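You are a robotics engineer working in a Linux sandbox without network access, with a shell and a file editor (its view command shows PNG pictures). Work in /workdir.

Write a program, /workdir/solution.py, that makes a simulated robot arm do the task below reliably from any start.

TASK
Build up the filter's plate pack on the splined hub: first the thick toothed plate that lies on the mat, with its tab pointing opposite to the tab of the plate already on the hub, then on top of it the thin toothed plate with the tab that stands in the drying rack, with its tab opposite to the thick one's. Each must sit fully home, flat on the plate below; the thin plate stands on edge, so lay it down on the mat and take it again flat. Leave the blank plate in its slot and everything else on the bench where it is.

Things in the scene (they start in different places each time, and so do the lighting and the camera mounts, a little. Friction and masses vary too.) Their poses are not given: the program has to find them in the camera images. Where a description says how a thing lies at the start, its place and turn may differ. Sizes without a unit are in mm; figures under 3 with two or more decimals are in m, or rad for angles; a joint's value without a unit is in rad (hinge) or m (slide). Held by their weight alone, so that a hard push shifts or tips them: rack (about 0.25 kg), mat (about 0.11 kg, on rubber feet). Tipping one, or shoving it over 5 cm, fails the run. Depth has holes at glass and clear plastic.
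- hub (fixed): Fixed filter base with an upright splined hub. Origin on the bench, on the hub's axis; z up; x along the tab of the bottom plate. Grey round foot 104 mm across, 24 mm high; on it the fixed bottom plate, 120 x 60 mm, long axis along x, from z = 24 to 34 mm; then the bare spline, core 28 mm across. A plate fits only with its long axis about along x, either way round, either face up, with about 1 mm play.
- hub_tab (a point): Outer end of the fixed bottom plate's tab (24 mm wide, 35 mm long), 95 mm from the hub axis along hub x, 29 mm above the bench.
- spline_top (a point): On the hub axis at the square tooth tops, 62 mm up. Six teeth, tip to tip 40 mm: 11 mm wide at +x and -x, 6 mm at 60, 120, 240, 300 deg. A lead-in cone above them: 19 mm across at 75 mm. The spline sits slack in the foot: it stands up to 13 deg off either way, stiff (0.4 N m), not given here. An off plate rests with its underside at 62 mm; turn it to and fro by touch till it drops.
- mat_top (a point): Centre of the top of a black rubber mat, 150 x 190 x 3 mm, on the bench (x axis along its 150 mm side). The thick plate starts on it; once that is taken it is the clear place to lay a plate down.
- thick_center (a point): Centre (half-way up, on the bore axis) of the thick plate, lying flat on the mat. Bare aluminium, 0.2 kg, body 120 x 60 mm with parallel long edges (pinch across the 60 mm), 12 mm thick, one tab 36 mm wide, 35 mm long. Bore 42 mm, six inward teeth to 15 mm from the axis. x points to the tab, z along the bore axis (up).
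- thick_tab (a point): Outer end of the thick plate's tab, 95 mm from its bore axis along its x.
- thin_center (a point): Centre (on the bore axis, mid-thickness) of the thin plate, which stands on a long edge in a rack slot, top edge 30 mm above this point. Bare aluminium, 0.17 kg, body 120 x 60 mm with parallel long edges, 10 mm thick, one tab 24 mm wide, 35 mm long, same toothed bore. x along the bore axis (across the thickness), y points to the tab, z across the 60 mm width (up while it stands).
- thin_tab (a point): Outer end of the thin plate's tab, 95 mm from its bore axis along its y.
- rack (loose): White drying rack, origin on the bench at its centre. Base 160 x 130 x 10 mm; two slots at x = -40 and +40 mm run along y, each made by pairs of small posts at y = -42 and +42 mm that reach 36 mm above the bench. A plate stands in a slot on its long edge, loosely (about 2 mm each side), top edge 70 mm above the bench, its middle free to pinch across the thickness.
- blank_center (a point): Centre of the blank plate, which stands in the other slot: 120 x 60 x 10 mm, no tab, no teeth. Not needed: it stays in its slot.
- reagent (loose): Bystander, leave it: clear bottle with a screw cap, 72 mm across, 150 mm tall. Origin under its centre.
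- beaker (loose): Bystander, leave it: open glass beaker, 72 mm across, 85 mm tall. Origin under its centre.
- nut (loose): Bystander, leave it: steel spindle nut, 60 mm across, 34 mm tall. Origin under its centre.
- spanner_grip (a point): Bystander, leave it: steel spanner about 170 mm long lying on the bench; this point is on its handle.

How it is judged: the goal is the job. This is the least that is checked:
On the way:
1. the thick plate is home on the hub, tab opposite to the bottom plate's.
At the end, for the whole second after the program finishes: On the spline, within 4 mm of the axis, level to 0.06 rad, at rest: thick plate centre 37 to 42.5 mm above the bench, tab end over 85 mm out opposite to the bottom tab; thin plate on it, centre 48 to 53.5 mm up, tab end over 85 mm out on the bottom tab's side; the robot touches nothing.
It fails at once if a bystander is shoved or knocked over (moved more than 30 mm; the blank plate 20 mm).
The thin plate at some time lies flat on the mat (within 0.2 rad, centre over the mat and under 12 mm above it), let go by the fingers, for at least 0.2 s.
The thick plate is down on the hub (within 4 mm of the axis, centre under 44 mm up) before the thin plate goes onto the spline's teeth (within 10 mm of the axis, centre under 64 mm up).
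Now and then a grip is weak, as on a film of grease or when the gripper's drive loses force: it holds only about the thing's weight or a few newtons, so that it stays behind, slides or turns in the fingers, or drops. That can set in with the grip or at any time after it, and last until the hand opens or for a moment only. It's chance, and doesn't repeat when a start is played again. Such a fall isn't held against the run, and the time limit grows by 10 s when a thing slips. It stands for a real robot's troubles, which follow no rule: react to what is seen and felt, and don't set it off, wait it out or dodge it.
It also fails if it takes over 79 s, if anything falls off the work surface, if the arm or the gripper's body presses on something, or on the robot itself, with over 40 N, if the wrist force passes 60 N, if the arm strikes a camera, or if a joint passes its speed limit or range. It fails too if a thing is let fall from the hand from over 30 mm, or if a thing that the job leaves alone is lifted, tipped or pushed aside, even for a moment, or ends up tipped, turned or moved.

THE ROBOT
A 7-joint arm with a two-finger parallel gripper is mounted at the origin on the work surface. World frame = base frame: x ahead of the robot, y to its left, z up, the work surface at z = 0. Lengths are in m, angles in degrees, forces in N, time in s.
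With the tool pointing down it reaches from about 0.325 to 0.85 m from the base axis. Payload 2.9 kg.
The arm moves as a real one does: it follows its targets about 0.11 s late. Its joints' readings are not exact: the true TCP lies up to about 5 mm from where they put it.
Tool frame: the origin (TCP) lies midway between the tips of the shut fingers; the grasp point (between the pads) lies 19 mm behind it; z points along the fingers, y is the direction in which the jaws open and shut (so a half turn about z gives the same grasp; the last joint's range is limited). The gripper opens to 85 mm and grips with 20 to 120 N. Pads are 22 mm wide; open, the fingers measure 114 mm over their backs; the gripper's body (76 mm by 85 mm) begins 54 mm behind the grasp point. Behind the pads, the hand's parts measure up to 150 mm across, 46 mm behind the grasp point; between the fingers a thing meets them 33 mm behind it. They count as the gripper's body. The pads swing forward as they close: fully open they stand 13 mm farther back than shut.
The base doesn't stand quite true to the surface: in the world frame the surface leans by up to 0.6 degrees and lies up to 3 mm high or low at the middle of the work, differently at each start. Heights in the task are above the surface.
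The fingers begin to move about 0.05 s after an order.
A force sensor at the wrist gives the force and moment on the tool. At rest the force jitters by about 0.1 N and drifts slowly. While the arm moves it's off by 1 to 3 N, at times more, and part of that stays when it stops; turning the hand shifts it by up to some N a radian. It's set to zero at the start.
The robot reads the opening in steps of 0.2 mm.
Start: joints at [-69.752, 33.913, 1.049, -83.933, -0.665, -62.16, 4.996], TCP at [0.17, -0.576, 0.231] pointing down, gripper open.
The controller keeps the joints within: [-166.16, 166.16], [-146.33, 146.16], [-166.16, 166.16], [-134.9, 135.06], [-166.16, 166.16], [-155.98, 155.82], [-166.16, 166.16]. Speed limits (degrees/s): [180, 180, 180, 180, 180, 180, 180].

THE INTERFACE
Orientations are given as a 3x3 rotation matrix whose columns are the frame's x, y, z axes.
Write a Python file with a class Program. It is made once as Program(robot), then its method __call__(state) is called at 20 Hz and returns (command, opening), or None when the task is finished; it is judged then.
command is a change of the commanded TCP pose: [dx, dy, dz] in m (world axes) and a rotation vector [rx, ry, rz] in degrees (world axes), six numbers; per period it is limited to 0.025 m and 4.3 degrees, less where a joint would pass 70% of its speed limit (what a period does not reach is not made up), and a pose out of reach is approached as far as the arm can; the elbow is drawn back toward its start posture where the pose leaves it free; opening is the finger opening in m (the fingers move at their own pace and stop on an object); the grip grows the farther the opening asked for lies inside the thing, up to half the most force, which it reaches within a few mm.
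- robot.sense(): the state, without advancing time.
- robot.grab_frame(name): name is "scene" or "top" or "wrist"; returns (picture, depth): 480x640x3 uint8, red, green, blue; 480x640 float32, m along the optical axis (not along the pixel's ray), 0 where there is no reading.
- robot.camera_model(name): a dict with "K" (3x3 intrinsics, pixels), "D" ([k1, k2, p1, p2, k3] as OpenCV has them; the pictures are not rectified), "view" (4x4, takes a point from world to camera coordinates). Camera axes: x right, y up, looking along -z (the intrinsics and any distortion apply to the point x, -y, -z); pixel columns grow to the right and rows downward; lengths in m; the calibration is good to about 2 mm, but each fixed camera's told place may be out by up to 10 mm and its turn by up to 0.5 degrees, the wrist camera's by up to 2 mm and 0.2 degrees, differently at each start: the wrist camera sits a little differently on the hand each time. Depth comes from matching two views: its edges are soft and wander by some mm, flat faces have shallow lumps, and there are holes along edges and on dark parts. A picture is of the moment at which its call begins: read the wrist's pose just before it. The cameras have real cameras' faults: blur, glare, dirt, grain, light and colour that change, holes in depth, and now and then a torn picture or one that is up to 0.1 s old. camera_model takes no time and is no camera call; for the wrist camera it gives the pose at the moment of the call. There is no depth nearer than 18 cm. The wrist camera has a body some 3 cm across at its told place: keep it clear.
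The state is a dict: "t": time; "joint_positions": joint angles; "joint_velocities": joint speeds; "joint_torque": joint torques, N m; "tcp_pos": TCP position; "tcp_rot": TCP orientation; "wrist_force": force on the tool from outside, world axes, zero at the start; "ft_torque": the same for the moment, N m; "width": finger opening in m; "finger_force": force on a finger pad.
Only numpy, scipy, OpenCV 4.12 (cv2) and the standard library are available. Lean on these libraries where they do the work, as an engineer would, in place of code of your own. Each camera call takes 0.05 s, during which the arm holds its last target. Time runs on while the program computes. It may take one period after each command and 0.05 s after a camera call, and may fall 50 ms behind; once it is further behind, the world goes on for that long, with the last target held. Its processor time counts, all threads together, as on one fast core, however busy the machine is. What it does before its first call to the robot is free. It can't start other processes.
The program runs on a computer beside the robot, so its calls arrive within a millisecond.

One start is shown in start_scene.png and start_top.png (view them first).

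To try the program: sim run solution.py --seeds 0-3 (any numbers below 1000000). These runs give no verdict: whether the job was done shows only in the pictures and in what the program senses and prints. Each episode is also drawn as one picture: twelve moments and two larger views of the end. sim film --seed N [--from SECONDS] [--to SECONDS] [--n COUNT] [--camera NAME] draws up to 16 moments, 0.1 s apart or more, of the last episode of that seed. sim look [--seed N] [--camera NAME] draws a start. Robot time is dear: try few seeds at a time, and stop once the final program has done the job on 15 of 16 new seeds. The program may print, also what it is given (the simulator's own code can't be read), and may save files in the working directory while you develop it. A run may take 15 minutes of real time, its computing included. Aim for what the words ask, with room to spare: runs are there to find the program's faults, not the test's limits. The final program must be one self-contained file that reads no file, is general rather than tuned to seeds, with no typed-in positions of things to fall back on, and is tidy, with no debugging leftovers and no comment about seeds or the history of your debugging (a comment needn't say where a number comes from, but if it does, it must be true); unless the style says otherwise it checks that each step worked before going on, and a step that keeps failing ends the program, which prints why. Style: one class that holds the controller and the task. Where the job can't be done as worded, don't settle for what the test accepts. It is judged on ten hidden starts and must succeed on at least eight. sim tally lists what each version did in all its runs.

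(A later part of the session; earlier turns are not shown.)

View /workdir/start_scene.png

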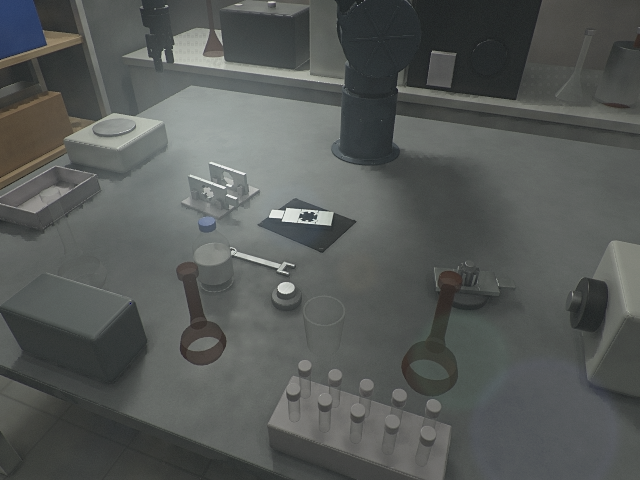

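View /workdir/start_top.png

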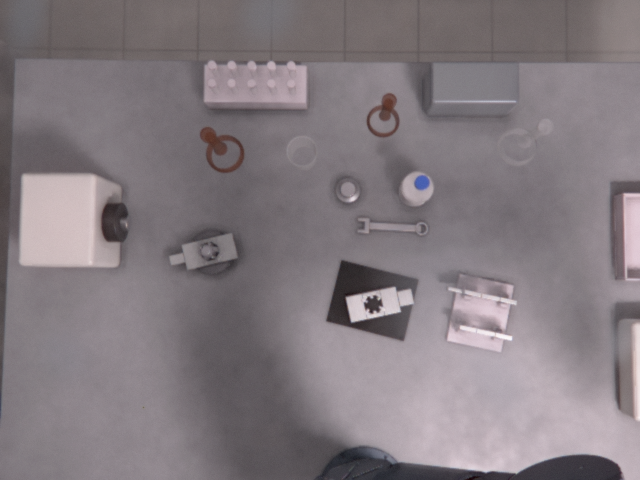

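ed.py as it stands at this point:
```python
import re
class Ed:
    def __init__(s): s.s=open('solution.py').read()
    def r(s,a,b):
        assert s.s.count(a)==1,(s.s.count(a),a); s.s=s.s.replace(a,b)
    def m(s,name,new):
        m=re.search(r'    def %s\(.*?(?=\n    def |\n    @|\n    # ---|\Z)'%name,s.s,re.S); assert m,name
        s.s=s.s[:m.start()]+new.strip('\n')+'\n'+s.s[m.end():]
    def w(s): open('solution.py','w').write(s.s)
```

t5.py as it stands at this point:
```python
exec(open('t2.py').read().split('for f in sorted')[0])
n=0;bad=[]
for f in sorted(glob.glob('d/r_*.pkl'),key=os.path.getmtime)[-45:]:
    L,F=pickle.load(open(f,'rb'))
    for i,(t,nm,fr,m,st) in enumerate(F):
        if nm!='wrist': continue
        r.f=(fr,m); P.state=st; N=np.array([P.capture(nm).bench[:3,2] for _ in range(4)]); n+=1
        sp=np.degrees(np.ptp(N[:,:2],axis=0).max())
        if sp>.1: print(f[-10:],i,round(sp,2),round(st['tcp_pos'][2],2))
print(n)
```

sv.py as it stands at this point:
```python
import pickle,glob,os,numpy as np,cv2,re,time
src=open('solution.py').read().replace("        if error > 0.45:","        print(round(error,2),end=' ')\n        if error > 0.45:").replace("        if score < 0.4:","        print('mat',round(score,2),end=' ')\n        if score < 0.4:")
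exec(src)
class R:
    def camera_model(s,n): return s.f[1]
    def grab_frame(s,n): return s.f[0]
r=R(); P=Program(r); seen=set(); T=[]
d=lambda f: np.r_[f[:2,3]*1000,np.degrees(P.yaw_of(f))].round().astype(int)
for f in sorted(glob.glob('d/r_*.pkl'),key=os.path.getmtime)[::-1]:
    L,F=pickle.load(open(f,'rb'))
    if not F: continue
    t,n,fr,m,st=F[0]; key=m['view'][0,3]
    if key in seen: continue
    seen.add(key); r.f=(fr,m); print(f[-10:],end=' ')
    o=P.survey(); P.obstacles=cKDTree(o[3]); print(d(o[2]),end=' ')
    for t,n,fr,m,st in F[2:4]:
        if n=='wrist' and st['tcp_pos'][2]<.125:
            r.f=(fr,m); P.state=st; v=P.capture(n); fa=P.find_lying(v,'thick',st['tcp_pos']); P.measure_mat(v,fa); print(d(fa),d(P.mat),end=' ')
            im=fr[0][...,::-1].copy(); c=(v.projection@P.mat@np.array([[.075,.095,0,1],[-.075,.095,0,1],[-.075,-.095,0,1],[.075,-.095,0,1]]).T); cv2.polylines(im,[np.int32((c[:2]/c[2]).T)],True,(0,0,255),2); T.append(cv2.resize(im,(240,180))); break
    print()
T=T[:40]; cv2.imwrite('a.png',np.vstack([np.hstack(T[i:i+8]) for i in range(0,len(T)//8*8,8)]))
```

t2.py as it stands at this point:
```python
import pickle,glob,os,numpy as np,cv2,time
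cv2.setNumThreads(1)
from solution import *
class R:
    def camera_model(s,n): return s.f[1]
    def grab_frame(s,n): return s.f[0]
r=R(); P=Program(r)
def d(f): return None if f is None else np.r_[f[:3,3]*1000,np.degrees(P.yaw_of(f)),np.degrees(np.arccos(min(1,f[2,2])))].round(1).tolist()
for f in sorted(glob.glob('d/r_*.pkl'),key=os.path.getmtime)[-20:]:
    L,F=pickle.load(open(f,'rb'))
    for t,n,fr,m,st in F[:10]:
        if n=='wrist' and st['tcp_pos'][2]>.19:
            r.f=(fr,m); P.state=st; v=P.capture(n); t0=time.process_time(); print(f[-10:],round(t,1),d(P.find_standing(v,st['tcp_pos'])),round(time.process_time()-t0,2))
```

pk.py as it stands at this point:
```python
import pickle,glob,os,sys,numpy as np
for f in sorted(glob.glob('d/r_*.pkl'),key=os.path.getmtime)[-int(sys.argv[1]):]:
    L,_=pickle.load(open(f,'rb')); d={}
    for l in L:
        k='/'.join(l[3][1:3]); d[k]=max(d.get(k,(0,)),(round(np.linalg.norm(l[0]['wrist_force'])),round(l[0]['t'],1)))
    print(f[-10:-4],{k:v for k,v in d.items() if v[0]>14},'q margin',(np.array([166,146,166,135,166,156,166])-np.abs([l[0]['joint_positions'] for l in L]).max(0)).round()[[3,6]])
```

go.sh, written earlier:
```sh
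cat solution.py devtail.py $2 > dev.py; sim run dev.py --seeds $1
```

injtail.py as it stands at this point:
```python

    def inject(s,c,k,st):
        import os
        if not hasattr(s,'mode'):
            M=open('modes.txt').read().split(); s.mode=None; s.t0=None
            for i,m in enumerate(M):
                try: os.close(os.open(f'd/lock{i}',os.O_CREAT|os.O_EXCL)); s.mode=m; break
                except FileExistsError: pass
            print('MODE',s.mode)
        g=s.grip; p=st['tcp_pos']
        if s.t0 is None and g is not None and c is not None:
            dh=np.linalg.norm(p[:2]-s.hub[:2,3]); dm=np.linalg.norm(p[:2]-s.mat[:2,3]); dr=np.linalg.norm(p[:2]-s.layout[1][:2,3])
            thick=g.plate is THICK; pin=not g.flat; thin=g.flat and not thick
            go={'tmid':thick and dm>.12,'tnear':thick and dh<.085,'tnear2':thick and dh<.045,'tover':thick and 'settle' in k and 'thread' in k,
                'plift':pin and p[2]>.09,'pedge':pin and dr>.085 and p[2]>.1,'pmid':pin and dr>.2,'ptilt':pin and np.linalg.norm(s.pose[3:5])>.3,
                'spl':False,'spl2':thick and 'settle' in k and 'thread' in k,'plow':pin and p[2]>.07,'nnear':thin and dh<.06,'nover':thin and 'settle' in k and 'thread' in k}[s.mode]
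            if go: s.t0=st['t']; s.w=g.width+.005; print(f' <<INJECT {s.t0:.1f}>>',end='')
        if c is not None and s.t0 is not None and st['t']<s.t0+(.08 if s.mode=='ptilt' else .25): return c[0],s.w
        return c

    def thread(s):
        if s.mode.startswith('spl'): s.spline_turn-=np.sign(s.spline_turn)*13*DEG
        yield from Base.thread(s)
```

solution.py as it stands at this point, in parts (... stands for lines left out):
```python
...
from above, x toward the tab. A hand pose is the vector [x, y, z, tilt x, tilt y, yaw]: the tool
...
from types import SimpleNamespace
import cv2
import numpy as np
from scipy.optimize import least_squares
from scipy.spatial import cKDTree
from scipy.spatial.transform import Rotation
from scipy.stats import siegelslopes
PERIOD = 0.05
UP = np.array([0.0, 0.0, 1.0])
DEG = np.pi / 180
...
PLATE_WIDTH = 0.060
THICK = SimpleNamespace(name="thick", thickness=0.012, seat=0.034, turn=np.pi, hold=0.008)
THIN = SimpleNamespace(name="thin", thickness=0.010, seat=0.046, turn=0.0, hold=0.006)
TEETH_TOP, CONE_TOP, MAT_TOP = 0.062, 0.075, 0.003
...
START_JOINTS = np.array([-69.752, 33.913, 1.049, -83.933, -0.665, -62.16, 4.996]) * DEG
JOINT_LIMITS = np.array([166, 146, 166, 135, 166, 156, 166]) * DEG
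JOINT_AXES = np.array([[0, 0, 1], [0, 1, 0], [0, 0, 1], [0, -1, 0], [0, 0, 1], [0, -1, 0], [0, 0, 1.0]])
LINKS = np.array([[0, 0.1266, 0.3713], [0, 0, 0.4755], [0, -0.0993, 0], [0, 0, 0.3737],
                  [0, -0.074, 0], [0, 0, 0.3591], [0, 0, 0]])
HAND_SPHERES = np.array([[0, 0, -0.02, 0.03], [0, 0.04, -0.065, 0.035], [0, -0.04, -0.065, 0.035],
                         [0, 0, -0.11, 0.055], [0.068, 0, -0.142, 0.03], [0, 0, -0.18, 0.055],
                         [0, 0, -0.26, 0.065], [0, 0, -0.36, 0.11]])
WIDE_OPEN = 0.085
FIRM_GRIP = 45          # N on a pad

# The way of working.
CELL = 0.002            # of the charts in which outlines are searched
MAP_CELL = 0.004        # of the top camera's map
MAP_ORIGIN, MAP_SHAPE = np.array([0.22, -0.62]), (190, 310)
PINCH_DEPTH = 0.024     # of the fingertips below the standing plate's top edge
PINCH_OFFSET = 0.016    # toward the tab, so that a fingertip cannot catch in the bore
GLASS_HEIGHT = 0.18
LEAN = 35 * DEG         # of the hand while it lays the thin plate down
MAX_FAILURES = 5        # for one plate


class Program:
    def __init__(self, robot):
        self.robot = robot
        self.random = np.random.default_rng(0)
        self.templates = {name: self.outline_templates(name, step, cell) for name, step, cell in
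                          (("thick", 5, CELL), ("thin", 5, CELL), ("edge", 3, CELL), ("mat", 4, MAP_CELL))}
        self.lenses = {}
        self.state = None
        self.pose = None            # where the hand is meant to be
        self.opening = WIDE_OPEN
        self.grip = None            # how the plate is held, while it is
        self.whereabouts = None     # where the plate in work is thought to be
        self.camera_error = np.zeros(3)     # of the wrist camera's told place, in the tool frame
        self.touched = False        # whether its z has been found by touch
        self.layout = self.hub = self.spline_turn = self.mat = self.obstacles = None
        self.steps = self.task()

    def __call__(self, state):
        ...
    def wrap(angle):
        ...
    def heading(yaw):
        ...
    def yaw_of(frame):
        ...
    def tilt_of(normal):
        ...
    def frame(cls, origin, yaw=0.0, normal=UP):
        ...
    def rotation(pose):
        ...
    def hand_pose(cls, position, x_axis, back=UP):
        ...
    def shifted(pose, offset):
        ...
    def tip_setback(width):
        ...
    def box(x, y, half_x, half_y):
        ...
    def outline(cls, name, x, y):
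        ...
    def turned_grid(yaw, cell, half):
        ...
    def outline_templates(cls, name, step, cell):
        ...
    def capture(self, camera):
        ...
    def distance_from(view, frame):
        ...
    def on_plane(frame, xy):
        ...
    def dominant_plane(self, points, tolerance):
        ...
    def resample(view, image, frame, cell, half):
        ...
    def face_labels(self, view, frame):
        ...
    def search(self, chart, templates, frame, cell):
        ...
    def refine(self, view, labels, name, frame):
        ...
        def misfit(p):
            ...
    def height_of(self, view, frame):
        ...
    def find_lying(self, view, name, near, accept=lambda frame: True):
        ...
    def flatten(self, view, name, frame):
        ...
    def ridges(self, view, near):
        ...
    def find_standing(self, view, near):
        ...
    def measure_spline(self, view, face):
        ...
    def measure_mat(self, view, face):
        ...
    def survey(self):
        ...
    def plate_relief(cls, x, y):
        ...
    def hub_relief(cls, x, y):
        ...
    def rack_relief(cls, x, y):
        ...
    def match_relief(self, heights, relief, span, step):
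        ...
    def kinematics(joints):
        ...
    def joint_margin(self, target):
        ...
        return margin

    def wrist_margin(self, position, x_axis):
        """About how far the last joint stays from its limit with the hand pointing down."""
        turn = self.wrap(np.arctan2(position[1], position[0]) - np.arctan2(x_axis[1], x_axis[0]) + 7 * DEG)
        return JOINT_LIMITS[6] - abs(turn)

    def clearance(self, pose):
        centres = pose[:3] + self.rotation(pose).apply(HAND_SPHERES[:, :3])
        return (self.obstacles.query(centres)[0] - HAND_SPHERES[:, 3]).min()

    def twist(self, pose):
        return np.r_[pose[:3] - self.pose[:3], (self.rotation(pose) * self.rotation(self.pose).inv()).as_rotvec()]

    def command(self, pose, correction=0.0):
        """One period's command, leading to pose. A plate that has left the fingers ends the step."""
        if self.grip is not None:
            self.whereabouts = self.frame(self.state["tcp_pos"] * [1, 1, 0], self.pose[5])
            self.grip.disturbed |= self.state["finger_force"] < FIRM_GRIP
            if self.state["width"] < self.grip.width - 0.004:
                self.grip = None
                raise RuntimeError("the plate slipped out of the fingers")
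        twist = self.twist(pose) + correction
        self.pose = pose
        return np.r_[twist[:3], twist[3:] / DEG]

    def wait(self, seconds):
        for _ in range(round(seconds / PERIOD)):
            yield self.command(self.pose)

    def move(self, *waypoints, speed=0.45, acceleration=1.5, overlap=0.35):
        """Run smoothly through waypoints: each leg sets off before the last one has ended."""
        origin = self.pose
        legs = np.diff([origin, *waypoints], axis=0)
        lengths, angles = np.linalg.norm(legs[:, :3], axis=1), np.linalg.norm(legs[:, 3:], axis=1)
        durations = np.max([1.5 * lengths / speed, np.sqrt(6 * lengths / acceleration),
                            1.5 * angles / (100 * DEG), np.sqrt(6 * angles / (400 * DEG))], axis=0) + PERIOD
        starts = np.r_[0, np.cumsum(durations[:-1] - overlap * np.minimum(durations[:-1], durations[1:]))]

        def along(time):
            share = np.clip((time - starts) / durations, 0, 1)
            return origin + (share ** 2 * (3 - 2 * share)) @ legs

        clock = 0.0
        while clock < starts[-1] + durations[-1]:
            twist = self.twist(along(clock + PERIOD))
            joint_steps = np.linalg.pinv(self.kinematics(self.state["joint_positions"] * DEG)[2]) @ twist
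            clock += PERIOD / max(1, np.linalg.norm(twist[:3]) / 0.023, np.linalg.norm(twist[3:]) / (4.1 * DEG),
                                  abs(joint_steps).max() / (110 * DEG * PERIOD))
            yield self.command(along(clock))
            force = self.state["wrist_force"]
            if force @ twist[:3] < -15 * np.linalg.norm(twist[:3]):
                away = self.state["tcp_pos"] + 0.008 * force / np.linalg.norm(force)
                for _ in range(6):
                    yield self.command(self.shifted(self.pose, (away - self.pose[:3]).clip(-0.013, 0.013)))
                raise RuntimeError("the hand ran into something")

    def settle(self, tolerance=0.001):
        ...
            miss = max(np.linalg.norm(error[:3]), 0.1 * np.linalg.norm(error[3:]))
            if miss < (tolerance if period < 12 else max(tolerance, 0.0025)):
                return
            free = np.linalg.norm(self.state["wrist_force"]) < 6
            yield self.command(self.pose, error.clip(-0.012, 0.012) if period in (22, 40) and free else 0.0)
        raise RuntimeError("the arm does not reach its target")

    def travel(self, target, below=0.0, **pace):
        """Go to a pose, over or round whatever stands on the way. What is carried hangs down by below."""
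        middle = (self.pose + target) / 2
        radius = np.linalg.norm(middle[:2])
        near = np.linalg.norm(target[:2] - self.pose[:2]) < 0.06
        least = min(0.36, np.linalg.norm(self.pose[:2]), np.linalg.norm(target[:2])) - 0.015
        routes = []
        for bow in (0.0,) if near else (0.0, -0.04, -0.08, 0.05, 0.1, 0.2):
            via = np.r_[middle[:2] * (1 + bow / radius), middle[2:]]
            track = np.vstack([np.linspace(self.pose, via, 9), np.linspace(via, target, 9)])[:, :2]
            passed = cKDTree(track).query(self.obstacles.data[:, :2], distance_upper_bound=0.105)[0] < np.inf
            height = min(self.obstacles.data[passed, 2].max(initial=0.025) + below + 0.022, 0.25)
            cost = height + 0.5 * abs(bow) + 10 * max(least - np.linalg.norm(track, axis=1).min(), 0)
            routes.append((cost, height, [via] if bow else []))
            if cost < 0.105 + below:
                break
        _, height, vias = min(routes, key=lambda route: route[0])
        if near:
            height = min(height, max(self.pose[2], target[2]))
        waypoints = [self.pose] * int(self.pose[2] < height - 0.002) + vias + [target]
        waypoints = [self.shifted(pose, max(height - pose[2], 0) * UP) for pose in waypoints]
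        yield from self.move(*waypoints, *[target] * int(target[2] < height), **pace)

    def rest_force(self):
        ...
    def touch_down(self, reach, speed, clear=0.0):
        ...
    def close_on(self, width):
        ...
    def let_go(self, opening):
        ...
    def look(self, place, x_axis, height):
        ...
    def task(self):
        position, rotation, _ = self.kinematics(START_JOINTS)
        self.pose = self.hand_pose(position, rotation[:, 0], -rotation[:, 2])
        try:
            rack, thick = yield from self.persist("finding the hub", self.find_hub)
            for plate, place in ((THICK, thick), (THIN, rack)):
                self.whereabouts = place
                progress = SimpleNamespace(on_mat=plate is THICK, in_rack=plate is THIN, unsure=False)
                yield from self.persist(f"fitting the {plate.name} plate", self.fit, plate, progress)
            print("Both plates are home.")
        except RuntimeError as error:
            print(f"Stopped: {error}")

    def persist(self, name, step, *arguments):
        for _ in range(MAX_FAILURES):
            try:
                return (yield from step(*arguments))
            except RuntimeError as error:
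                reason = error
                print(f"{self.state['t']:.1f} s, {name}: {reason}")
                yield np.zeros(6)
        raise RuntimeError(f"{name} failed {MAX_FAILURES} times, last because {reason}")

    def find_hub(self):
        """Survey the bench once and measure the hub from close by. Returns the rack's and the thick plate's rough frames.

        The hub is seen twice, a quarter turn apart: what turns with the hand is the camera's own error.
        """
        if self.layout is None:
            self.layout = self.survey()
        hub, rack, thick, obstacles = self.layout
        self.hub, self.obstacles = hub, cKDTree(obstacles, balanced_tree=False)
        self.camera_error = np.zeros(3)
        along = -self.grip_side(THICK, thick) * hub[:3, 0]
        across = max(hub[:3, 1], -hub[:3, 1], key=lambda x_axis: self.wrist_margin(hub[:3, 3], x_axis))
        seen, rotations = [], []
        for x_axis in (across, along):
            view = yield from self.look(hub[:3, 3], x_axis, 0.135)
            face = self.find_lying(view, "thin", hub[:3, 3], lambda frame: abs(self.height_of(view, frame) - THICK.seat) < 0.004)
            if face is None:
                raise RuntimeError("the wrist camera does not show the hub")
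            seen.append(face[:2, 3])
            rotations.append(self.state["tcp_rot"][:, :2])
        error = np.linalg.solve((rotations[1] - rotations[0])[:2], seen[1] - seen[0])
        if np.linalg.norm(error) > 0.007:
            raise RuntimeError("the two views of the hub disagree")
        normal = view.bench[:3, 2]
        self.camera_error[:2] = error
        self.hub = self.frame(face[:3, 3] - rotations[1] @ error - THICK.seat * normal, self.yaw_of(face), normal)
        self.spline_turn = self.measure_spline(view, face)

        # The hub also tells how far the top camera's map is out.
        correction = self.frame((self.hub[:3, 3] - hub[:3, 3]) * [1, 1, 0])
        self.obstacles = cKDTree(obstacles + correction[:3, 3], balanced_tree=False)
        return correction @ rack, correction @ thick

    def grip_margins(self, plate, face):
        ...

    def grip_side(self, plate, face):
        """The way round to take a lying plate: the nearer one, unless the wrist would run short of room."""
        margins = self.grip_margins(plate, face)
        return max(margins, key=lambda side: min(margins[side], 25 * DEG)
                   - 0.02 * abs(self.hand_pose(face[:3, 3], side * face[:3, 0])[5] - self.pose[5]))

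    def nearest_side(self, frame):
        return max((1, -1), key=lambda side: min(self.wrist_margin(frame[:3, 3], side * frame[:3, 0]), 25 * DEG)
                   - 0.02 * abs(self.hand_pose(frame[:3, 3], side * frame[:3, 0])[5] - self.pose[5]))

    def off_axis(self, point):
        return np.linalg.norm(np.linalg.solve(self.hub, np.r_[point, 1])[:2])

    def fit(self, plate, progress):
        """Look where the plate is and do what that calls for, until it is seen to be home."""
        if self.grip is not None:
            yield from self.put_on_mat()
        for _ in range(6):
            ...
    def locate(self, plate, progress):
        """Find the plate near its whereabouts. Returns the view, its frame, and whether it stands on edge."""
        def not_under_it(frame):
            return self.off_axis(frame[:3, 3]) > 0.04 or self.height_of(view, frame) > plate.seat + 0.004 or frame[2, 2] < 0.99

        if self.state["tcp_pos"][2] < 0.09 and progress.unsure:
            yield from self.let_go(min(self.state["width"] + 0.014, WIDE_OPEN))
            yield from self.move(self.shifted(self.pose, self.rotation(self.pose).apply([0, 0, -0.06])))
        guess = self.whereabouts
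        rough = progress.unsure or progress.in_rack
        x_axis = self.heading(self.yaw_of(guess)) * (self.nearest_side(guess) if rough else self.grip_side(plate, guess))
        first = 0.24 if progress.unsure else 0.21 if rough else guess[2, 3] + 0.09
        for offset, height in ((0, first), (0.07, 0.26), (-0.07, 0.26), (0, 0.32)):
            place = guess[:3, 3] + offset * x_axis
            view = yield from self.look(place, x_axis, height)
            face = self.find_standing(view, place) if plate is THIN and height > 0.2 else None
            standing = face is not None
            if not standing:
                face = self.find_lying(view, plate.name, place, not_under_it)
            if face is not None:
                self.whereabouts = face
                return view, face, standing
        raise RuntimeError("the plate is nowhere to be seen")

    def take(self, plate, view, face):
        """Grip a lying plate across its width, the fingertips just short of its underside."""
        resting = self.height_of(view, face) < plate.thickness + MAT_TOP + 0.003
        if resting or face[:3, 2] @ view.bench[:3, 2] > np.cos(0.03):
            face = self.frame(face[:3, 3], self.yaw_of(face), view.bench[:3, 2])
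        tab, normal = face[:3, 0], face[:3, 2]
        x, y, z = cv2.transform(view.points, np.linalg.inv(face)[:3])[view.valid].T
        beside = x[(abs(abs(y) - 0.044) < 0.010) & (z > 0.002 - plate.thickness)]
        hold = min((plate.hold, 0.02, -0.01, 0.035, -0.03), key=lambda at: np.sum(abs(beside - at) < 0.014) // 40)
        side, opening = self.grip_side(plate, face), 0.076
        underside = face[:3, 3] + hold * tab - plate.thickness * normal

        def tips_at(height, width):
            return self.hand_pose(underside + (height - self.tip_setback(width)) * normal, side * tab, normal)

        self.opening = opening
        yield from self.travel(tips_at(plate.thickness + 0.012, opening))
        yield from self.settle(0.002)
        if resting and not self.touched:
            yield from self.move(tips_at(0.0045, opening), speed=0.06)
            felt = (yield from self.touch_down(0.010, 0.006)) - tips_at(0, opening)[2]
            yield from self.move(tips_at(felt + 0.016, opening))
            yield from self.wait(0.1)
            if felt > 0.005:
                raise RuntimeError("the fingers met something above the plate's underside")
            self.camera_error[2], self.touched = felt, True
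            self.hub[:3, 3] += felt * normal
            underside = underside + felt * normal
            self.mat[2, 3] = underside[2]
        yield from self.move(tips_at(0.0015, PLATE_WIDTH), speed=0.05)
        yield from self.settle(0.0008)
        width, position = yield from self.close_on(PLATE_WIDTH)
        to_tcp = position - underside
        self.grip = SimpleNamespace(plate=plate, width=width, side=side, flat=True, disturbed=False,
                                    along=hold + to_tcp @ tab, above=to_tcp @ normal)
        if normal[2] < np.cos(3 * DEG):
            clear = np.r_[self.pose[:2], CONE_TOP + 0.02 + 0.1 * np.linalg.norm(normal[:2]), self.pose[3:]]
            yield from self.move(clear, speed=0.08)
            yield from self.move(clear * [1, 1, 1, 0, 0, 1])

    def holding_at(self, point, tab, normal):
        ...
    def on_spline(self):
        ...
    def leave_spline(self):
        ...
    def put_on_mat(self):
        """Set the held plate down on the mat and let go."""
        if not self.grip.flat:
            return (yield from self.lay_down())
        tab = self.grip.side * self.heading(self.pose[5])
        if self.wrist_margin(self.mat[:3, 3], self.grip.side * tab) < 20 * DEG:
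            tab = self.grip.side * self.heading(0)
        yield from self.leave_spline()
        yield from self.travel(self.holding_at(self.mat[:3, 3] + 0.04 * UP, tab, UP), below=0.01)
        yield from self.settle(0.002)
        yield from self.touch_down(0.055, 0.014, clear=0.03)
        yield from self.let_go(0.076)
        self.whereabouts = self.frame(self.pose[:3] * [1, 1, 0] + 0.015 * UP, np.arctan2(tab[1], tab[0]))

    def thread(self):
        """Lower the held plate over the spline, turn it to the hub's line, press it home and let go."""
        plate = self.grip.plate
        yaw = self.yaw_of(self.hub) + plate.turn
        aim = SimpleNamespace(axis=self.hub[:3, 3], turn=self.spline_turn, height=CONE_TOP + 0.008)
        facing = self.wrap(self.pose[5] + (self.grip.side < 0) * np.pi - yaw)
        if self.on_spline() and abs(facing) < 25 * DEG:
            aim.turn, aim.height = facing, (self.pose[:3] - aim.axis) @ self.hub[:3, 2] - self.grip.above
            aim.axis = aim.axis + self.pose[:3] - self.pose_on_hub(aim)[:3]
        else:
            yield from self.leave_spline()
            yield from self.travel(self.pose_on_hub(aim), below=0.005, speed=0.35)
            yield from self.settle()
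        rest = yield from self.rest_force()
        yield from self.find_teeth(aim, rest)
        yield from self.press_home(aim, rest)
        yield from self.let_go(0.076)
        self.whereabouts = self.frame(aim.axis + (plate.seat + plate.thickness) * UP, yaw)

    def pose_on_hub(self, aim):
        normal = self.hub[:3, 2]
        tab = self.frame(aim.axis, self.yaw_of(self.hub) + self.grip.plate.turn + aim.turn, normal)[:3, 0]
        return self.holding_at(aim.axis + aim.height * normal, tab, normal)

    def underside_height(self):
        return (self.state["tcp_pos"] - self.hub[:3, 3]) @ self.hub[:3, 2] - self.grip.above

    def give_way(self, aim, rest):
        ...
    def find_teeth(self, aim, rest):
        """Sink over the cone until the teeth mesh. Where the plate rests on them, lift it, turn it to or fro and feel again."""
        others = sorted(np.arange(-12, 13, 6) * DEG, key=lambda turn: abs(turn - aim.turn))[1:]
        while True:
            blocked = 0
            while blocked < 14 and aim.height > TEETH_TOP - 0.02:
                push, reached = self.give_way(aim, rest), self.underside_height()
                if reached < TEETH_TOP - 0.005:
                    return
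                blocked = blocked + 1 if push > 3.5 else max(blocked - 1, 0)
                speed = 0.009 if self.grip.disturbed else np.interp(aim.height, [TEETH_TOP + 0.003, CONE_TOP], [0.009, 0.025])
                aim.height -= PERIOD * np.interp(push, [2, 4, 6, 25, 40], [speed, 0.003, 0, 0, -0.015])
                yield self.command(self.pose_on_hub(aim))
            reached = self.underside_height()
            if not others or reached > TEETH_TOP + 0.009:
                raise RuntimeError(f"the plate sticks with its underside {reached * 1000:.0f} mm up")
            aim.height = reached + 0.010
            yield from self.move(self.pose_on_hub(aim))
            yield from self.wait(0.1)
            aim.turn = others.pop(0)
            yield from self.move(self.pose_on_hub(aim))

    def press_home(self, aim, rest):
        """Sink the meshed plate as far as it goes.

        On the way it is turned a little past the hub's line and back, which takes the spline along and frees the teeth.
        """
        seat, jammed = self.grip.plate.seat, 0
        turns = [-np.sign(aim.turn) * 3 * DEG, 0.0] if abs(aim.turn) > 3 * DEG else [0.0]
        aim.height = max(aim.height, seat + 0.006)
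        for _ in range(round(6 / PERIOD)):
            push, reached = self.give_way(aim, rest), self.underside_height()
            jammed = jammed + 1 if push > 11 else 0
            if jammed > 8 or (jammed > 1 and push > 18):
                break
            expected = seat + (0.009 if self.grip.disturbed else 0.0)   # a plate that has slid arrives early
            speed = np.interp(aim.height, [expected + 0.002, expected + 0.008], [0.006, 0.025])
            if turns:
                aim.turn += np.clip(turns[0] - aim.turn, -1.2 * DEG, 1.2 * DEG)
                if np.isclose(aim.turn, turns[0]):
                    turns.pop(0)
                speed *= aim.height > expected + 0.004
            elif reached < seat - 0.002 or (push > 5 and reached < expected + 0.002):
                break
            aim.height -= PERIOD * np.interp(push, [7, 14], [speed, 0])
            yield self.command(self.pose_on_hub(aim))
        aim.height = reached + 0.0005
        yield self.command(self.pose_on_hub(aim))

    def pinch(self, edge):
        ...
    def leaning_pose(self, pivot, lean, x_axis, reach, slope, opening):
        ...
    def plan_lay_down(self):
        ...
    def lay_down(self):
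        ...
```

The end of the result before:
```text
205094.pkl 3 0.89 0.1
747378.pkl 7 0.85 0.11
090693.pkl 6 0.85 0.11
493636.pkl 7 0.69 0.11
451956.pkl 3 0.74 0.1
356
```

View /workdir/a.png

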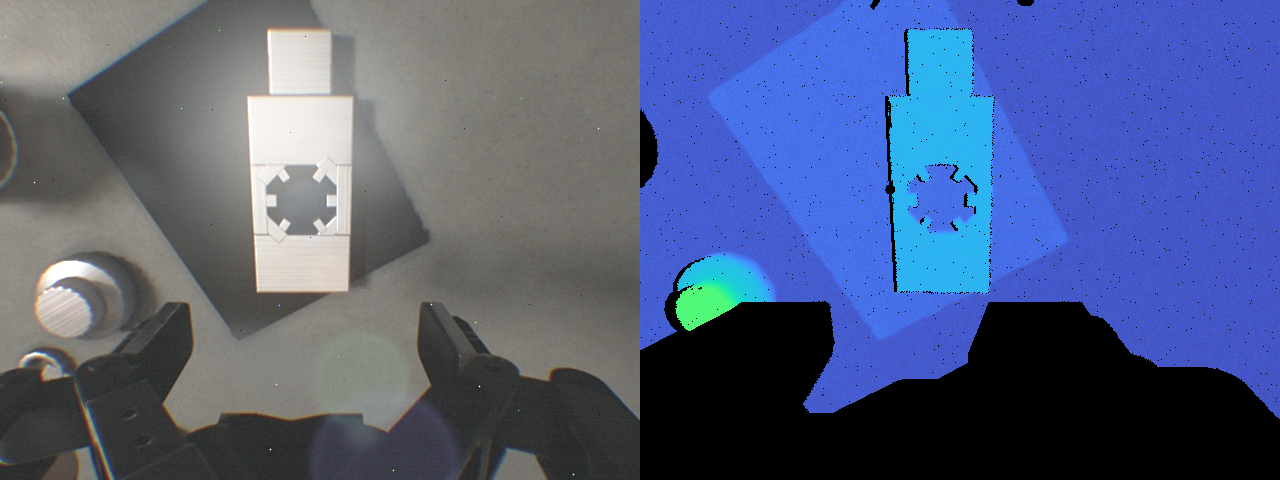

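```bash
cd /workdir; python3 - <<'E'
from ed import Ed
e=Ed()
e.m('dominant_plane','''
    def dominant_plane(self, points, tolerance):
        """RANSAC: the frame of the plane that has the most points close to it, and those points' mask."""
        a, b, c = points[self.random.integers(len(points), size=(3, 400))]
        normals = np.cross(b - a, c - a)
        normals[~normals.any(axis=1)] = UP
        normals /= np.linalg.norm(normals, axis=1, keepdims=True)
        sample = points[::len(points) // 1500 + 1]
        best = np.minimum(abs(sample @ normals.T - (a * normals).sum(axis=1)), tolerance).sum(axis=0).argmin()
        inliers = abs((points - a[best]) @ normals[best]) < tolerance
        for _ in range(3):
            centre = points[inliers].mean(axis=0)
            normal = np.linalg.svd(points[inliers] - centre, full_matrices=False)[2][-1]
            inliers = abs((points - centre) @ normal) < tolerance
        return self.frame(centre, normal=np.float64(normal) * np.sign(normal[2])), inliers
''')
e.r('0.0012 if camera == "wrist"','0.001 if camera == "wrist"')
e.w()
E
python3 t5.py; python3 sv.py; OMP_NUM_THREADS=1 python3 t2.py | grep -v "None"
```

View /workdir/a.png

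```text
356
938743.pkl 0.04 0.1 0.09 [440   8 -40] mat 0.82 [447  -1 -42] [451 -13   8] 
972013.pkl 0.03 0.1 0.11 [ 452 -112 -130] mat 0.83 [ 446 -121 -132] [ 442 -129  168] 
026159.pkl 0.04 0.12 0.08 [ 464   60 -100] mat 0.78 [474  63 -99] [490  75  16] 
152633.pkl 0.05 0.15 0.1 [ 452  -56 -120] 
912017.pkl 0.03 0.2 0.09 [ 488  -28 -120] mat 0.84 [ 482  -29 -117] [494 -49 172] 
843757.pkl 0.03 0.14 0.11 [544  84 110] mat 0.79 [548  84 113] [520  88  20] 
912585.pkl 0.03 0.12 0.09 [ 628 -100 -120] mat 0.8 [ 631 -102 -121] [635 -94  12] 
564646.pkl 0.04 0.13 0.08 [476  12 -60] mat 0.79 [477  19 -61] [485  -5 172] 
024632.pkl 0.02 0.15 0.12 [464  60 -50] mat 0.79 [466  55 -50] [470  67  12] 
750908.pkl 0.04 0.15 0.1 [ 456   88 -100] mat 0.79 [458  68 -98] [442  60   0] 
091699.pkl 0.04 0.1 0.13 [480   4 -80] mat 0.78 [486   7 -79] [490  -1   0] 
213585.pkl 0.04 0.18 0.11 [ 512   -4 -100] mat 0.82 [ 498   -9 -103] [510 -13   8] 
624584.pkl 0.03 0.1 0.1 [ 612    8 -120] mat 0.81 [ 617   -5 -125] [633 -33 176] 
847591.pkl 0.03 0.12 0.12 [440  80 -20] mat 0.77 [440  82 -25] [436  62  32] 
618835.pkl 0.05 0.15 0.1 [636  40 110] mat 0.78 [629  42 112] [625  58 172] 
649081.pkl 0.03 0.14 0.08 [488   4 -90] mat 0.8 [502   0 -89] [502   0 176] 
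866889.pkl 0.03 0.11 0.13 [ 572  -68 -100] mat 0.75 [ 583  -71 -102] [571 -63 160] 
598988.pkl 0.04 0.17 0.11 [ 568  124 -110] mat 0.68 [ 573  109 -113] [597  97  20] 
085735.pkl 0.03 0.13 0.11 [ 512   -4 -100] mat 0.81 [ 515   -1 -100] [519  -1 176] 
920735.pkl 0.03 0.21 0.13 [ 456  -72 -110] mat 0.83 [ 455  -66 -107] [455 -70 160] 
493636.pkl 0.04 0.14 0.1 [ 580  -44 -120] mat 0.73 [ 567  -60 -128] [555 -72 148] 
472959.pkl 0.04 0.14 0.11 [ 524   56 -120] mat 0.79 [ 516   43 -124] [524  19 172] 
518629.pkl 0.03 0.09 0.11 [ 464 -136   80] mat 0.83 [ 458 -143   75] [ 458 -131  168] 
720962.pkl 0.03 0.1 0.12 [620 136 -90] mat 0.74 [625 128 -90] [605 136   8] 
574869.pkl 0.04 0.12 0.11 [ 420 -116 -120] mat 0.71 [ 430 -129 -118] [ 402 -133  148] 
574834.pkl 0.04 0.12 0.12 [496  52 -90] mat 0.8 [498  42 -88] [490  34  28] 
766184.pkl 0.03 0.16 0.08 [ 588 -104 -120] mat 0.81 [ 590 -101 -120] [ 554 -109  152] 
004562.pkl 0.04 0.19 0.09 [ 532 -104 -110] mat 0.74 [ 520 -115 -113] [ 512 -139  156] 
061293.pkl 0.04 0.15 0.12 [ 572   96 -110] mat 0.78 [ 569   83 -108] [577  75 164] 
108634.pkl 0.03 0.17 0.11 [ 440 -108 -100] mat 0.8 [ 449 -107  -99] [ 457 -107  156] 
090693.pkl 0.04 0.17 0.12 [520  68 100] mat 0.82 [521  58 106] [513  70  12] 
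747378.pkl 0.04 0.09 0.08 [ 528   12 -130] mat 0.83 [ 529   14 -130] [533 -10 160] 
582000.pkl 0.03 0.14 0.09 [ 524   60 -110] mat 0.72 [ 515   54 -108] [503  26   0] 
367410.pkl 0.02 0.09 0.1 [ 460    0 -120] mat 0.79 [ 465    7 -122] [449 -17   8] 
463553.pkl 0.03 0.12 0.1 [564 -32 -30] mat 0.86 [563 -37 -30] [567 -45  16] 
397141.pkl 0.03 0.17 0.1 [480 100 -90] mat 0.73 [479  93 -86] [467  65  12] 
173490.pkl 0.03 0.1 0.11 [524  20 -90] mat 0.84 [526  27 -90] [530   7  20] 
205094.pkl 0.05 0.11 0.11 [616  36 -50] mat 0.75 [624  34 -50] [612   6 176] 
138912.pkl 0.05 0.11 0.13 [448  68 -60] mat 0.81 [436  67 -56] [428  59 172] 
109507.pkl 0.04 0.15 0.09 [ 552  124 -120] mat 0.84 [ 564  106 -119] [552 102   4] 
141810.pkl 0.04 0.14 0.1 [528 -40 -40] mat 0.82 [517 -45 -37] [541 -57  20] 
866889.pkl 21.1 [345.2, 300.5, 70.3, 94.9, 0.4] 0.09
866889.pkl 28.4 [341.2, 376.7, 70.0, 94.0, 10.5] 0.16
866889.pkl 31.2 [341.0, 376.5, 70.0, 94.5, 10.7] 0.16
649081.pkl 21.6 [541.6, 308.2, 65.7, 96.2, 0.6] 0.17
618835.pkl 24.0 [488.5, -387.3, 66.7, 77.4, 0.2] 0.08
847591.pkl 25.6 [483.2, 385.9, 67.2, 115.6, 1.0] 0.15
624584.pkl 26.1 [382.3, 271.0, 70.4, 131.2, 0.6] 0.16
213585.pkl 21.6 [653.0, -293.5, 67.7, 75.2, 0.1] 0.17
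091699.pkl 21.1 [508.0, 321.9, 65.2, 67.9, 0.3] 0.08
091699.pkl 26.7 [506.8, 321.4, 65.4, 68.4, 0.3] 0.08
750908.pkl 22.8 [425.5, -249.3, 70.4, 94.0, 0.2] 0.09
750908.pkl 29.0 [424.3, -248.6, 70.7, 94.1, 0.1] 0.09
024632.pkl 27.3 [534.1, -312.7, 69.2, 87.2, 0.5] 0.08
451956.pkl 24.6 [561.4, 317.3, 69.0, 93.1, 0.6] 0.08
482734.pkl 26.4 [404.2, -387.6, 66.4, 82.6, 0.1] 0.17
454060.pkl 27.4 [537.5, -327.4, 70.1, 51.2, 0.9] 0.09
564646.pkl 24.8 [533.1, 260.7, 65.7, 101.2, 0.2] 0.08
912585.pkl 27.8 [404.3, -387.7, 66.4, 82.5, 0.1] 0.16
843757.pkl 26.2 [561.3, 317.7, 69.0, 93.3, 0.5] 0.08
912017.pkl 39.7 [537.5, -327.3, 70.2, 51.3, 1.0] 0.08
026159.pkl 23.1 [628.9, -226.2, 68.1, 100.0, 0.6] 0.07
026159.pkl 23.7 [628.8, -225.8, 68.1, 99.6, 0.5] 0.07
972013.pkl 21.8 [467.6, 188.3, 67.6, 76.0, 0.7] 0.08
972013.pkl 22.5 [467.4, 187.7, 67.7, 75.9, 0.7] 0.08
938743.pkl 22.4 [510.8, 422.6, 68.0, 113.4, 0.5] 0.08
938743.pkl 23.0 [510.7, 422.7, 68.0, 113.4, 0.6] 0.08
```

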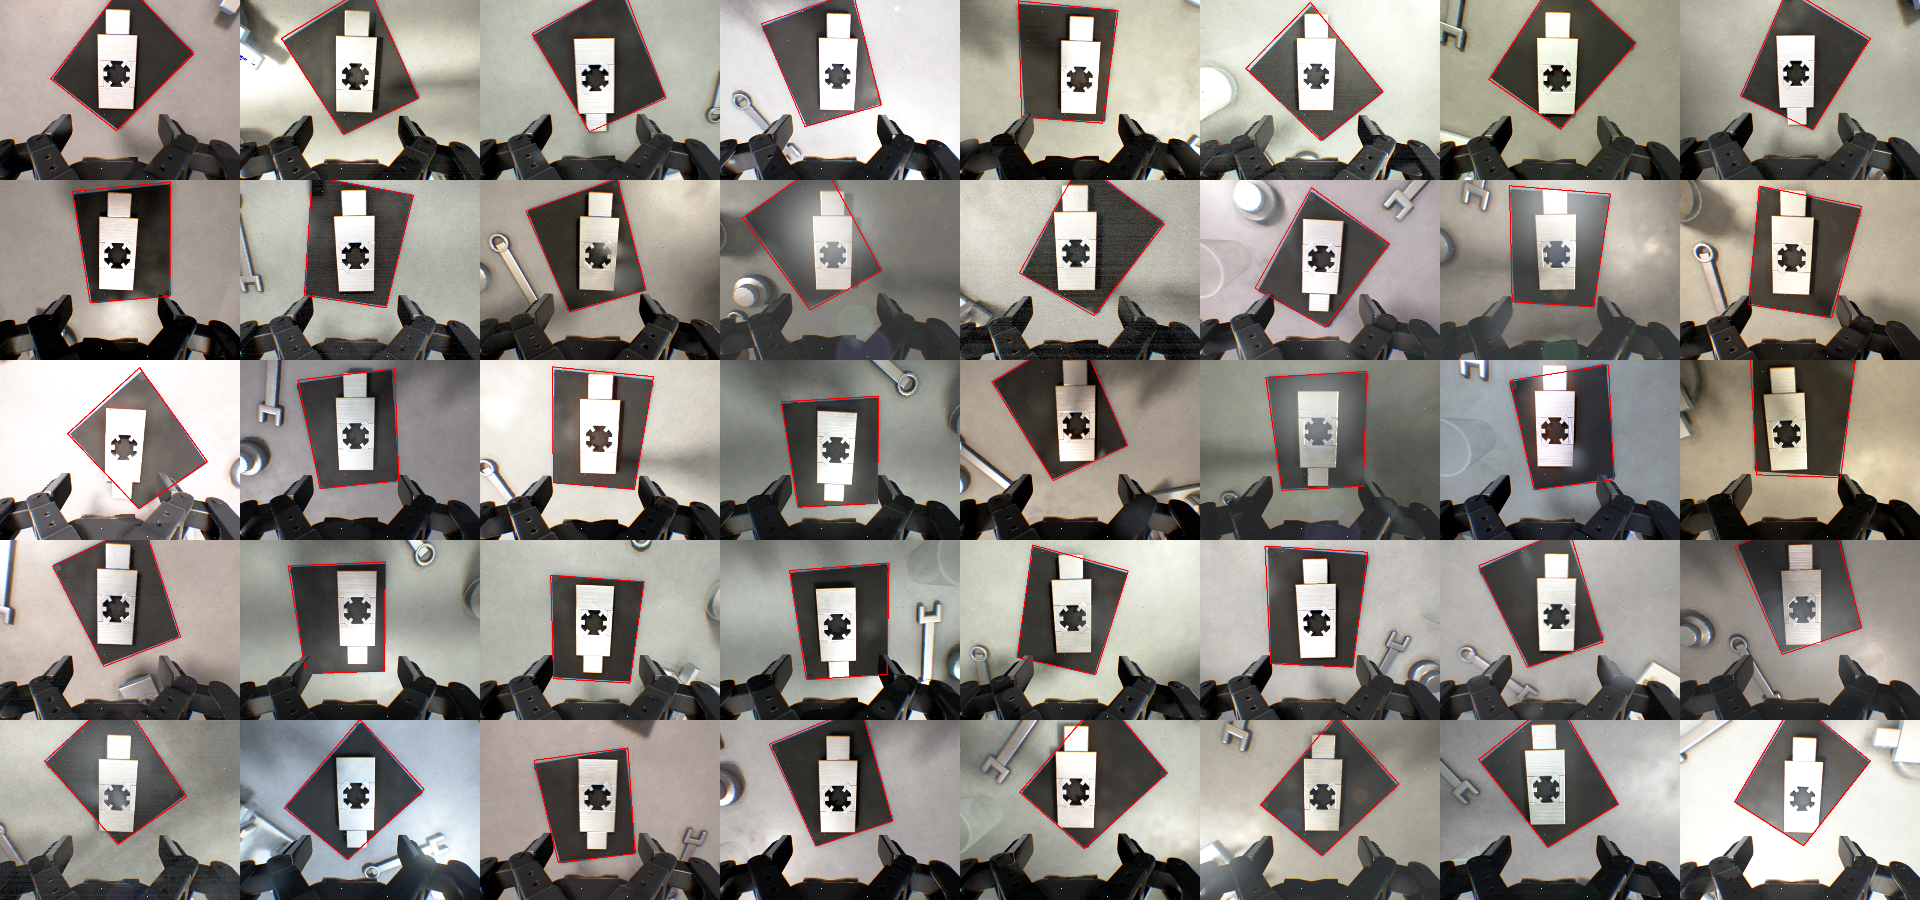

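```bash
cd /workdir; python3 - <<'E'
from ed import Ed
e=Ed()
e.r('''            if self.state["width"] < self.grip.width - 0.004:''','''            if self.state["width"] < self.grip.width - 0.004 and self.state["finger_force"] < 10:''')
e.r('''            aim.axis = aim.axis + self.pose[:3] - self.pose_on_hub(aim)[:3]
''','''            aim.axis = aim.axis + self.pose[:3] - self.pose_on_hub(aim)[:3]
            if aim.height > TEETH_TOP:
                aim.turn, aim.height = self.spline_turn, aim.height + 0.004
                yield from self.move(self.pose_on_hub(aim))
''')
e.r('''        self.layout = self.hub = self.spline_turn = self.mat = self.obstacles = None
''','''        self.layout = None          # what survey() found
        self.hub = self.mat = None  # frames: on the bench, and on the mat's top
        self.spline_turn = None     # the spline's yaw against the hub's
        self.obstacles = None       # a tree of points
''')
e.r("def move(self, *waypoints, speed=0.45, acceleration=1.5, overlap=0.35):","def move(self, *waypoints, speed=0.45):")
e.r("np.sqrt(6 * lengths / acceleration)","np.sqrt(6 * lengths / ACCELERATION)")
e.r("1.5 * angles / (100 * DEG), np.sqrt(6 * angles / (400 * DEG))]","1.5 * angles / TURN_SPEED, np.sqrt(6 * angles / TURN_ACCELERATION)]")
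e.r("- overlap * np.minimum","- 0.35 * np.minimum")
e.r('''        """Run smoothly through waypoints: each leg sets off before the last one has ended."""''','''        """Run smoothly through waypoints: each leg sets off before the last one has ended.

        The clock is slowed where a command would be cut short. Meeting resistance backs off and ends the step.
        """''')
e.r("GLASS_HEIGHT = 0.18\n","GLASS_HEIGHT = 0.18     # assumed, as the depth cannot tell\nGRIP_OPENING = 0.076    # round a lying plate\nACCELERATION, TURN_SPEED, TURN_ACCELERATION = 1.5, 100 * DEG, 400 * DEG\n")
e.s=e.s.replace("self.let_go(0.076)","self.let_go(GRIP_OPENING)").replace("self.grip_side(plate, face), 0.076","self.grip_side(plate, face), GRIP_OPENING")
e.r("def travel(self, target, below=0.0, **pace):","def travel(self, target, below=0.0, speed=0.45):")
e.r("int(target[2] < height), **pace)","int(target[2] < height), speed=speed)")
e.r('''    def persist(self, name, step, *arguments):
''','''    def persist(self, name, step, *arguments):
        """Run a step again until it works or has failed too often."""
''')
e.r('''    def nearest_side(self, frame):
''','''    def nearest_side(self, frame):
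        """The same choice for the frame alone, without thought of the hub."""
''')
e.r('''    def off_axis(self, point):
''','''    def off_axis(self, point):
        """A point's distance from the hub's axis."""
''')
e.r('''    def clearance(self, pose):
''','''    def clearance(self, pose):
        """The gap between the hand, taken as spheres, and the nearest obstacle."""
''')
e.r('''    def pose_on_hub(self, aim):
''','''    def pose_on_hub(self, aim):
        """The hand pose for an aim: the bore's axis, the underside's height and the turn from the hub's line."""
''')
e.r('''        def not_under_it(frame):
            return self.off_axis(frame[:3, 3]) > 0.04 or self.height_of(view, frame) > plate.seat + 0.004 or frame[2, 2] < 0.99
''','''        def not_in_pack(frame):
            """Tells the plate from those that belong under it on the hub."""
            return (self.off_axis(frame[:3, 3]) > 0.04 or frame[2, 2] < 0.99
                    or self.height_of(view, frame) > plate.seat + 0.004)
''')
e.r("place, not_under_it)","place, not_in_pack)")
e.r('''        if resting and not self.touched:
''','''        if resting and not self.touched:
            # Feel once for the mat, to learn the camera's error in height.
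''')
e.r('''        if normal[2] < np.cos(3 * DEG):
''','''        if normal[2] < np.cos(3 * DEG):
            # A plate found aslant is lifted clear before it is levelled.
''')
e.r('''        x, y, z = cv2.transform(view.points, np.linalg.inv(face)[:3])[view.valid].T
        beside''','''
        # Grip near the centre of mass, or else where there is room for the fingers.
        x, y, z = cv2.transform(view.points, np.linalg.inv(face)[:3])[view.valid].T
        beside''')
e.r('''                progress = SimpleNamespace(''','''                # on_mat: it has lain there; unsure: the last thing done to it did not run to its end.
                progress = SimpleNamespace(''')
e.r('''        """Survey the bench once and measure the hub from close by. Returns the rack's and the thick plate's rough frames.''','''        """Survey the bench once and measure the hub. Returns the rack's and the thick plate's rough frames.''')
e.r('''            face = self.find_lying(view, "thin", hub[:3, 3], lambda''','''            # The bottom plate has the thin plate's outline.
            face = self.find_lying(view, "thin", hub[:3, 3],
                                   lambda''')
e.r('''Sink over the cone until the teeth mesh. Where the plate rests on them, lift it, turn it to or fro and feel again.''','''Sink over the cone until the teeth mesh. Where the plate rests on them: lift, turn to or fro, feel again.''')
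e.r('''        On the way it is turned a little past the hub's line and back, which takes the spline along and frees the teeth.''','''        On the way it is turned a little past the hub's line and back: that takes the spline along and frees the teeth.''')
e.w()
s=open('injtail.py').read()
s=s.replace("'spl':False,","'spl':False,'none':False,'spl3':'find_teeth' in k and s.underside_height()<.066,")
s=s.replace("if s.mode.startswith('spl'):","if s.mode.startswith('spl') and s.t0 is None: s.true=s.spline_turn\n        if s.mode=='spl3' and s.t0 is not None and s.grip.plate is THICK: s.spline_turn=s.true\n        if s.mode.startswith('spl') and s.t0 is None:")
open('injtail.py','w').write(s)
E
awk 'length>120{print FILENAME": "FNR": "length}' solution.py; rm -f d/lock*; echo spl3 none none spl3 > modes.txt; sh go.sh 39-42 injtail.py | grep -v "drawn\|cam \[0. 0. 0.\]"; python3 pk.py 4
```

```text
solution.py: 299: 122
solution.py: 307: 121
solution.py: 324: 122
solution.py: 328: 122
solution.py: 347: 121
solution.py: 393: 121
solution.py: 696: 121
solution.py: 831: 126
solution.py: 944: 122
seed 39: ran (48.68 s, 0.82 s of it while the program computed)
  peaks (forces smoothed over 0.04 s; joint_speed as a share of its limit): {'wrist_N': 22.79, 'joint_speed': 0.52}
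  printed:
      [0.0] ['look']MODE none
    
       lying [452.3, -52.2, 13.2, -120.4, 0.2] 15.4 cam [-0.9 -0.8  0. ]  [7.8] ['take']  [12.2] ['thread']  [19.3] ['locate']
       lying [506.8, 388.0, 48.3, -106.9, 0.3] 46.0 cam [-0.9 -0.8  1.2] spline -4.3
       standing [480.9, -354.6, 66.4, 79.6, 0.1]  [23.7] ['pinch'] lean [ 0.97 -0.26  0.  ] clear 0.052 margin 44  [27.8] ['lay_down']  [35.1] ['locate']
       lying [456.4, -68.9, 12.4, 74.8, 0.3] 13.4 cam [-0.9 -0.8  1.2]  [36.3] ['take']  [39.1] ['thread']  [45.9] ['locate']
       lying [506.8, 387.5, 58.3, 73.6, 0.3] 56.0 cam [-0.9 -0.8  1.2] spline -3.9Both plates are home.
      [47.2] []
    ID 1394185101
seed 40: ran (51.0 s, 0.85 s of it while the program computed)
  peaks (forces smoothed over 0.04 s; joint_speed as a share of its limit): {'wrist_N': 17.41, 'joint_speed': 0.47}
  printed:
      [0.0] ['look']MODE spl3
    
       lying [477.6, 64.3, 14.4, -99.2, 1.0] 15.6 cam [-1.9 -3.   0. ]  [7.9] ['take']  [12.0] ['thread'] <<INJECT 15.1>> <<WEAK 15.22 0 z61>> <<ok 15.47 65 z59>>  [22.5] ['locate']
       lying [573.6, 268.2, 45.7, -123.6, 0.9] 46.0 cam [-1.9 -3.   2.8] spline 0.9
       standing [631.3, -222.7, 70.9, 99.8, 0.7]  [26.1] ['pinch'] lean [ 0.87 -0.5   0.  ] clear 0.062 margin 54  [30.5] ['lay_down']  [38.2] ['locate']
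       lying [486.5, 68.3, 15.2, 59.9, 0.9] 13.4 cam [-1.9 -3.   2.8]  [39.4] ['take']  [42.4] ['thread']  [48.2] ['locate']
       lying [574.1, 267.3, 55.7, 54.7, 0.8] 56.0 cam [-1.9 -3.   2.8] spline 0.5Both plates are home.
      [49.5] []
    ID 1394178655
seed 41: ran (46.13 s, 0.82 s of it while the program computed)
  peaks (forces smoothed over 0.04 s; joint_speed as a share of its limit): {'wrist_N': 19.55, 'joint_speed': 0.46}
  printed:
      [0.0] ['look']MODE none
    
       lying [446.7, -2.0, 18.2, -41.6, 0.6] 15.3 cam [-0.2 -1.3  0. ]  [6.4] ['take']  [11.2] ['thread']  [17.5] ['locate']
       lying [460.3, -256.3, 50.3, -64.7, 0.6] 45.9 cam [-0.2 -1.3 -0.5] spline -4.0
       standing [509.6, 422.1, 67.5, 113.5, 0.8]  [21.7] ['pinch'] lean [0.87 0.5  0.  ] clear 0.042 margin 50  [25.8] ['lay_down']  [33.7] ['locate']
       lying [452.0, -22.9, 15.7, 121.1, 0.6] 13.3 cam [-0.2 -1.3 -0.5]  [34.9] ['take']  [37.9] ['thread']  [43.4] ['locate']
       lying [460.5, -256.5, 60.3, 115.6, 0.5] 55.9 cam [-0.2 -1.3 -0.5] spline -4.5Both plates are home.
      [44.7] []
    ID 1394265231
seed 42: ran (51.9 s, 0.9 s of it while the program computed)
  peaks (forces smoothed over 0.04 s; joint_speed as a share of its limit): {'wrist_N': 14.81, 'joint_speed': 0.54}
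  printed:
      [0.0] ['look']MODE spl3
    
       lying [542.9, -9.5, 16.2, -80.4, 0.2] 15.4 cam [-1.1 -2.3  0. ]  [6.3] ['take']  [10.7] ['thread'] <<INJECT 14.4>> <<WEAK 14.47 0 z60>> <<ok 14.72 64 z59>>  [24.0] ['locate']
       lying [538.9, -374.9, 44.9, -75.3, 0.2] 46.0 cam [-1.1 -2.3  0.7] spline -4.9
       standing [537.8, 272.7, 72.8, 73.5, 0.1]  [28.1] ['pinch'] lean [0.97 0.26 0.  ] clear 0.037 margin 33  [32.0] ['lay_down']  [39.3] ['locate']
       lying [531.7, -26.8, 14.7, 105.1, 0.1] 13.4 cam [-1.1 -2.3  0.7]  [40.5] ['take']  [43.2] ['thread']  [49.1] ['locate']
       lying [538.7, -375.1, 55.0, 105.7, 0.2] 56.0 cam [-1.1 -2.3  0.7] spline -4.1Both plates are home.
      [50.5] []
    ID 1394321729
4 run
265231 {'take/move': (15, 9.3), 'take/close_on': (26, 10.9), 'thread/thread': (18, 11.3)} q margin [19. 50.]
185101 {'take/close_on': (29, 11.9), 'thread/thread': (15, 18.9)} q margin [11. 49.]
178655 {'take/close_on': (21, 42.1), 'thread/thread': (18, 21.8)} q margin [14. 48.]
321729 {'take/close_on': (19, 42.9), 'thread/thread': (15, 48.8)} q margin [29. 27.]
```

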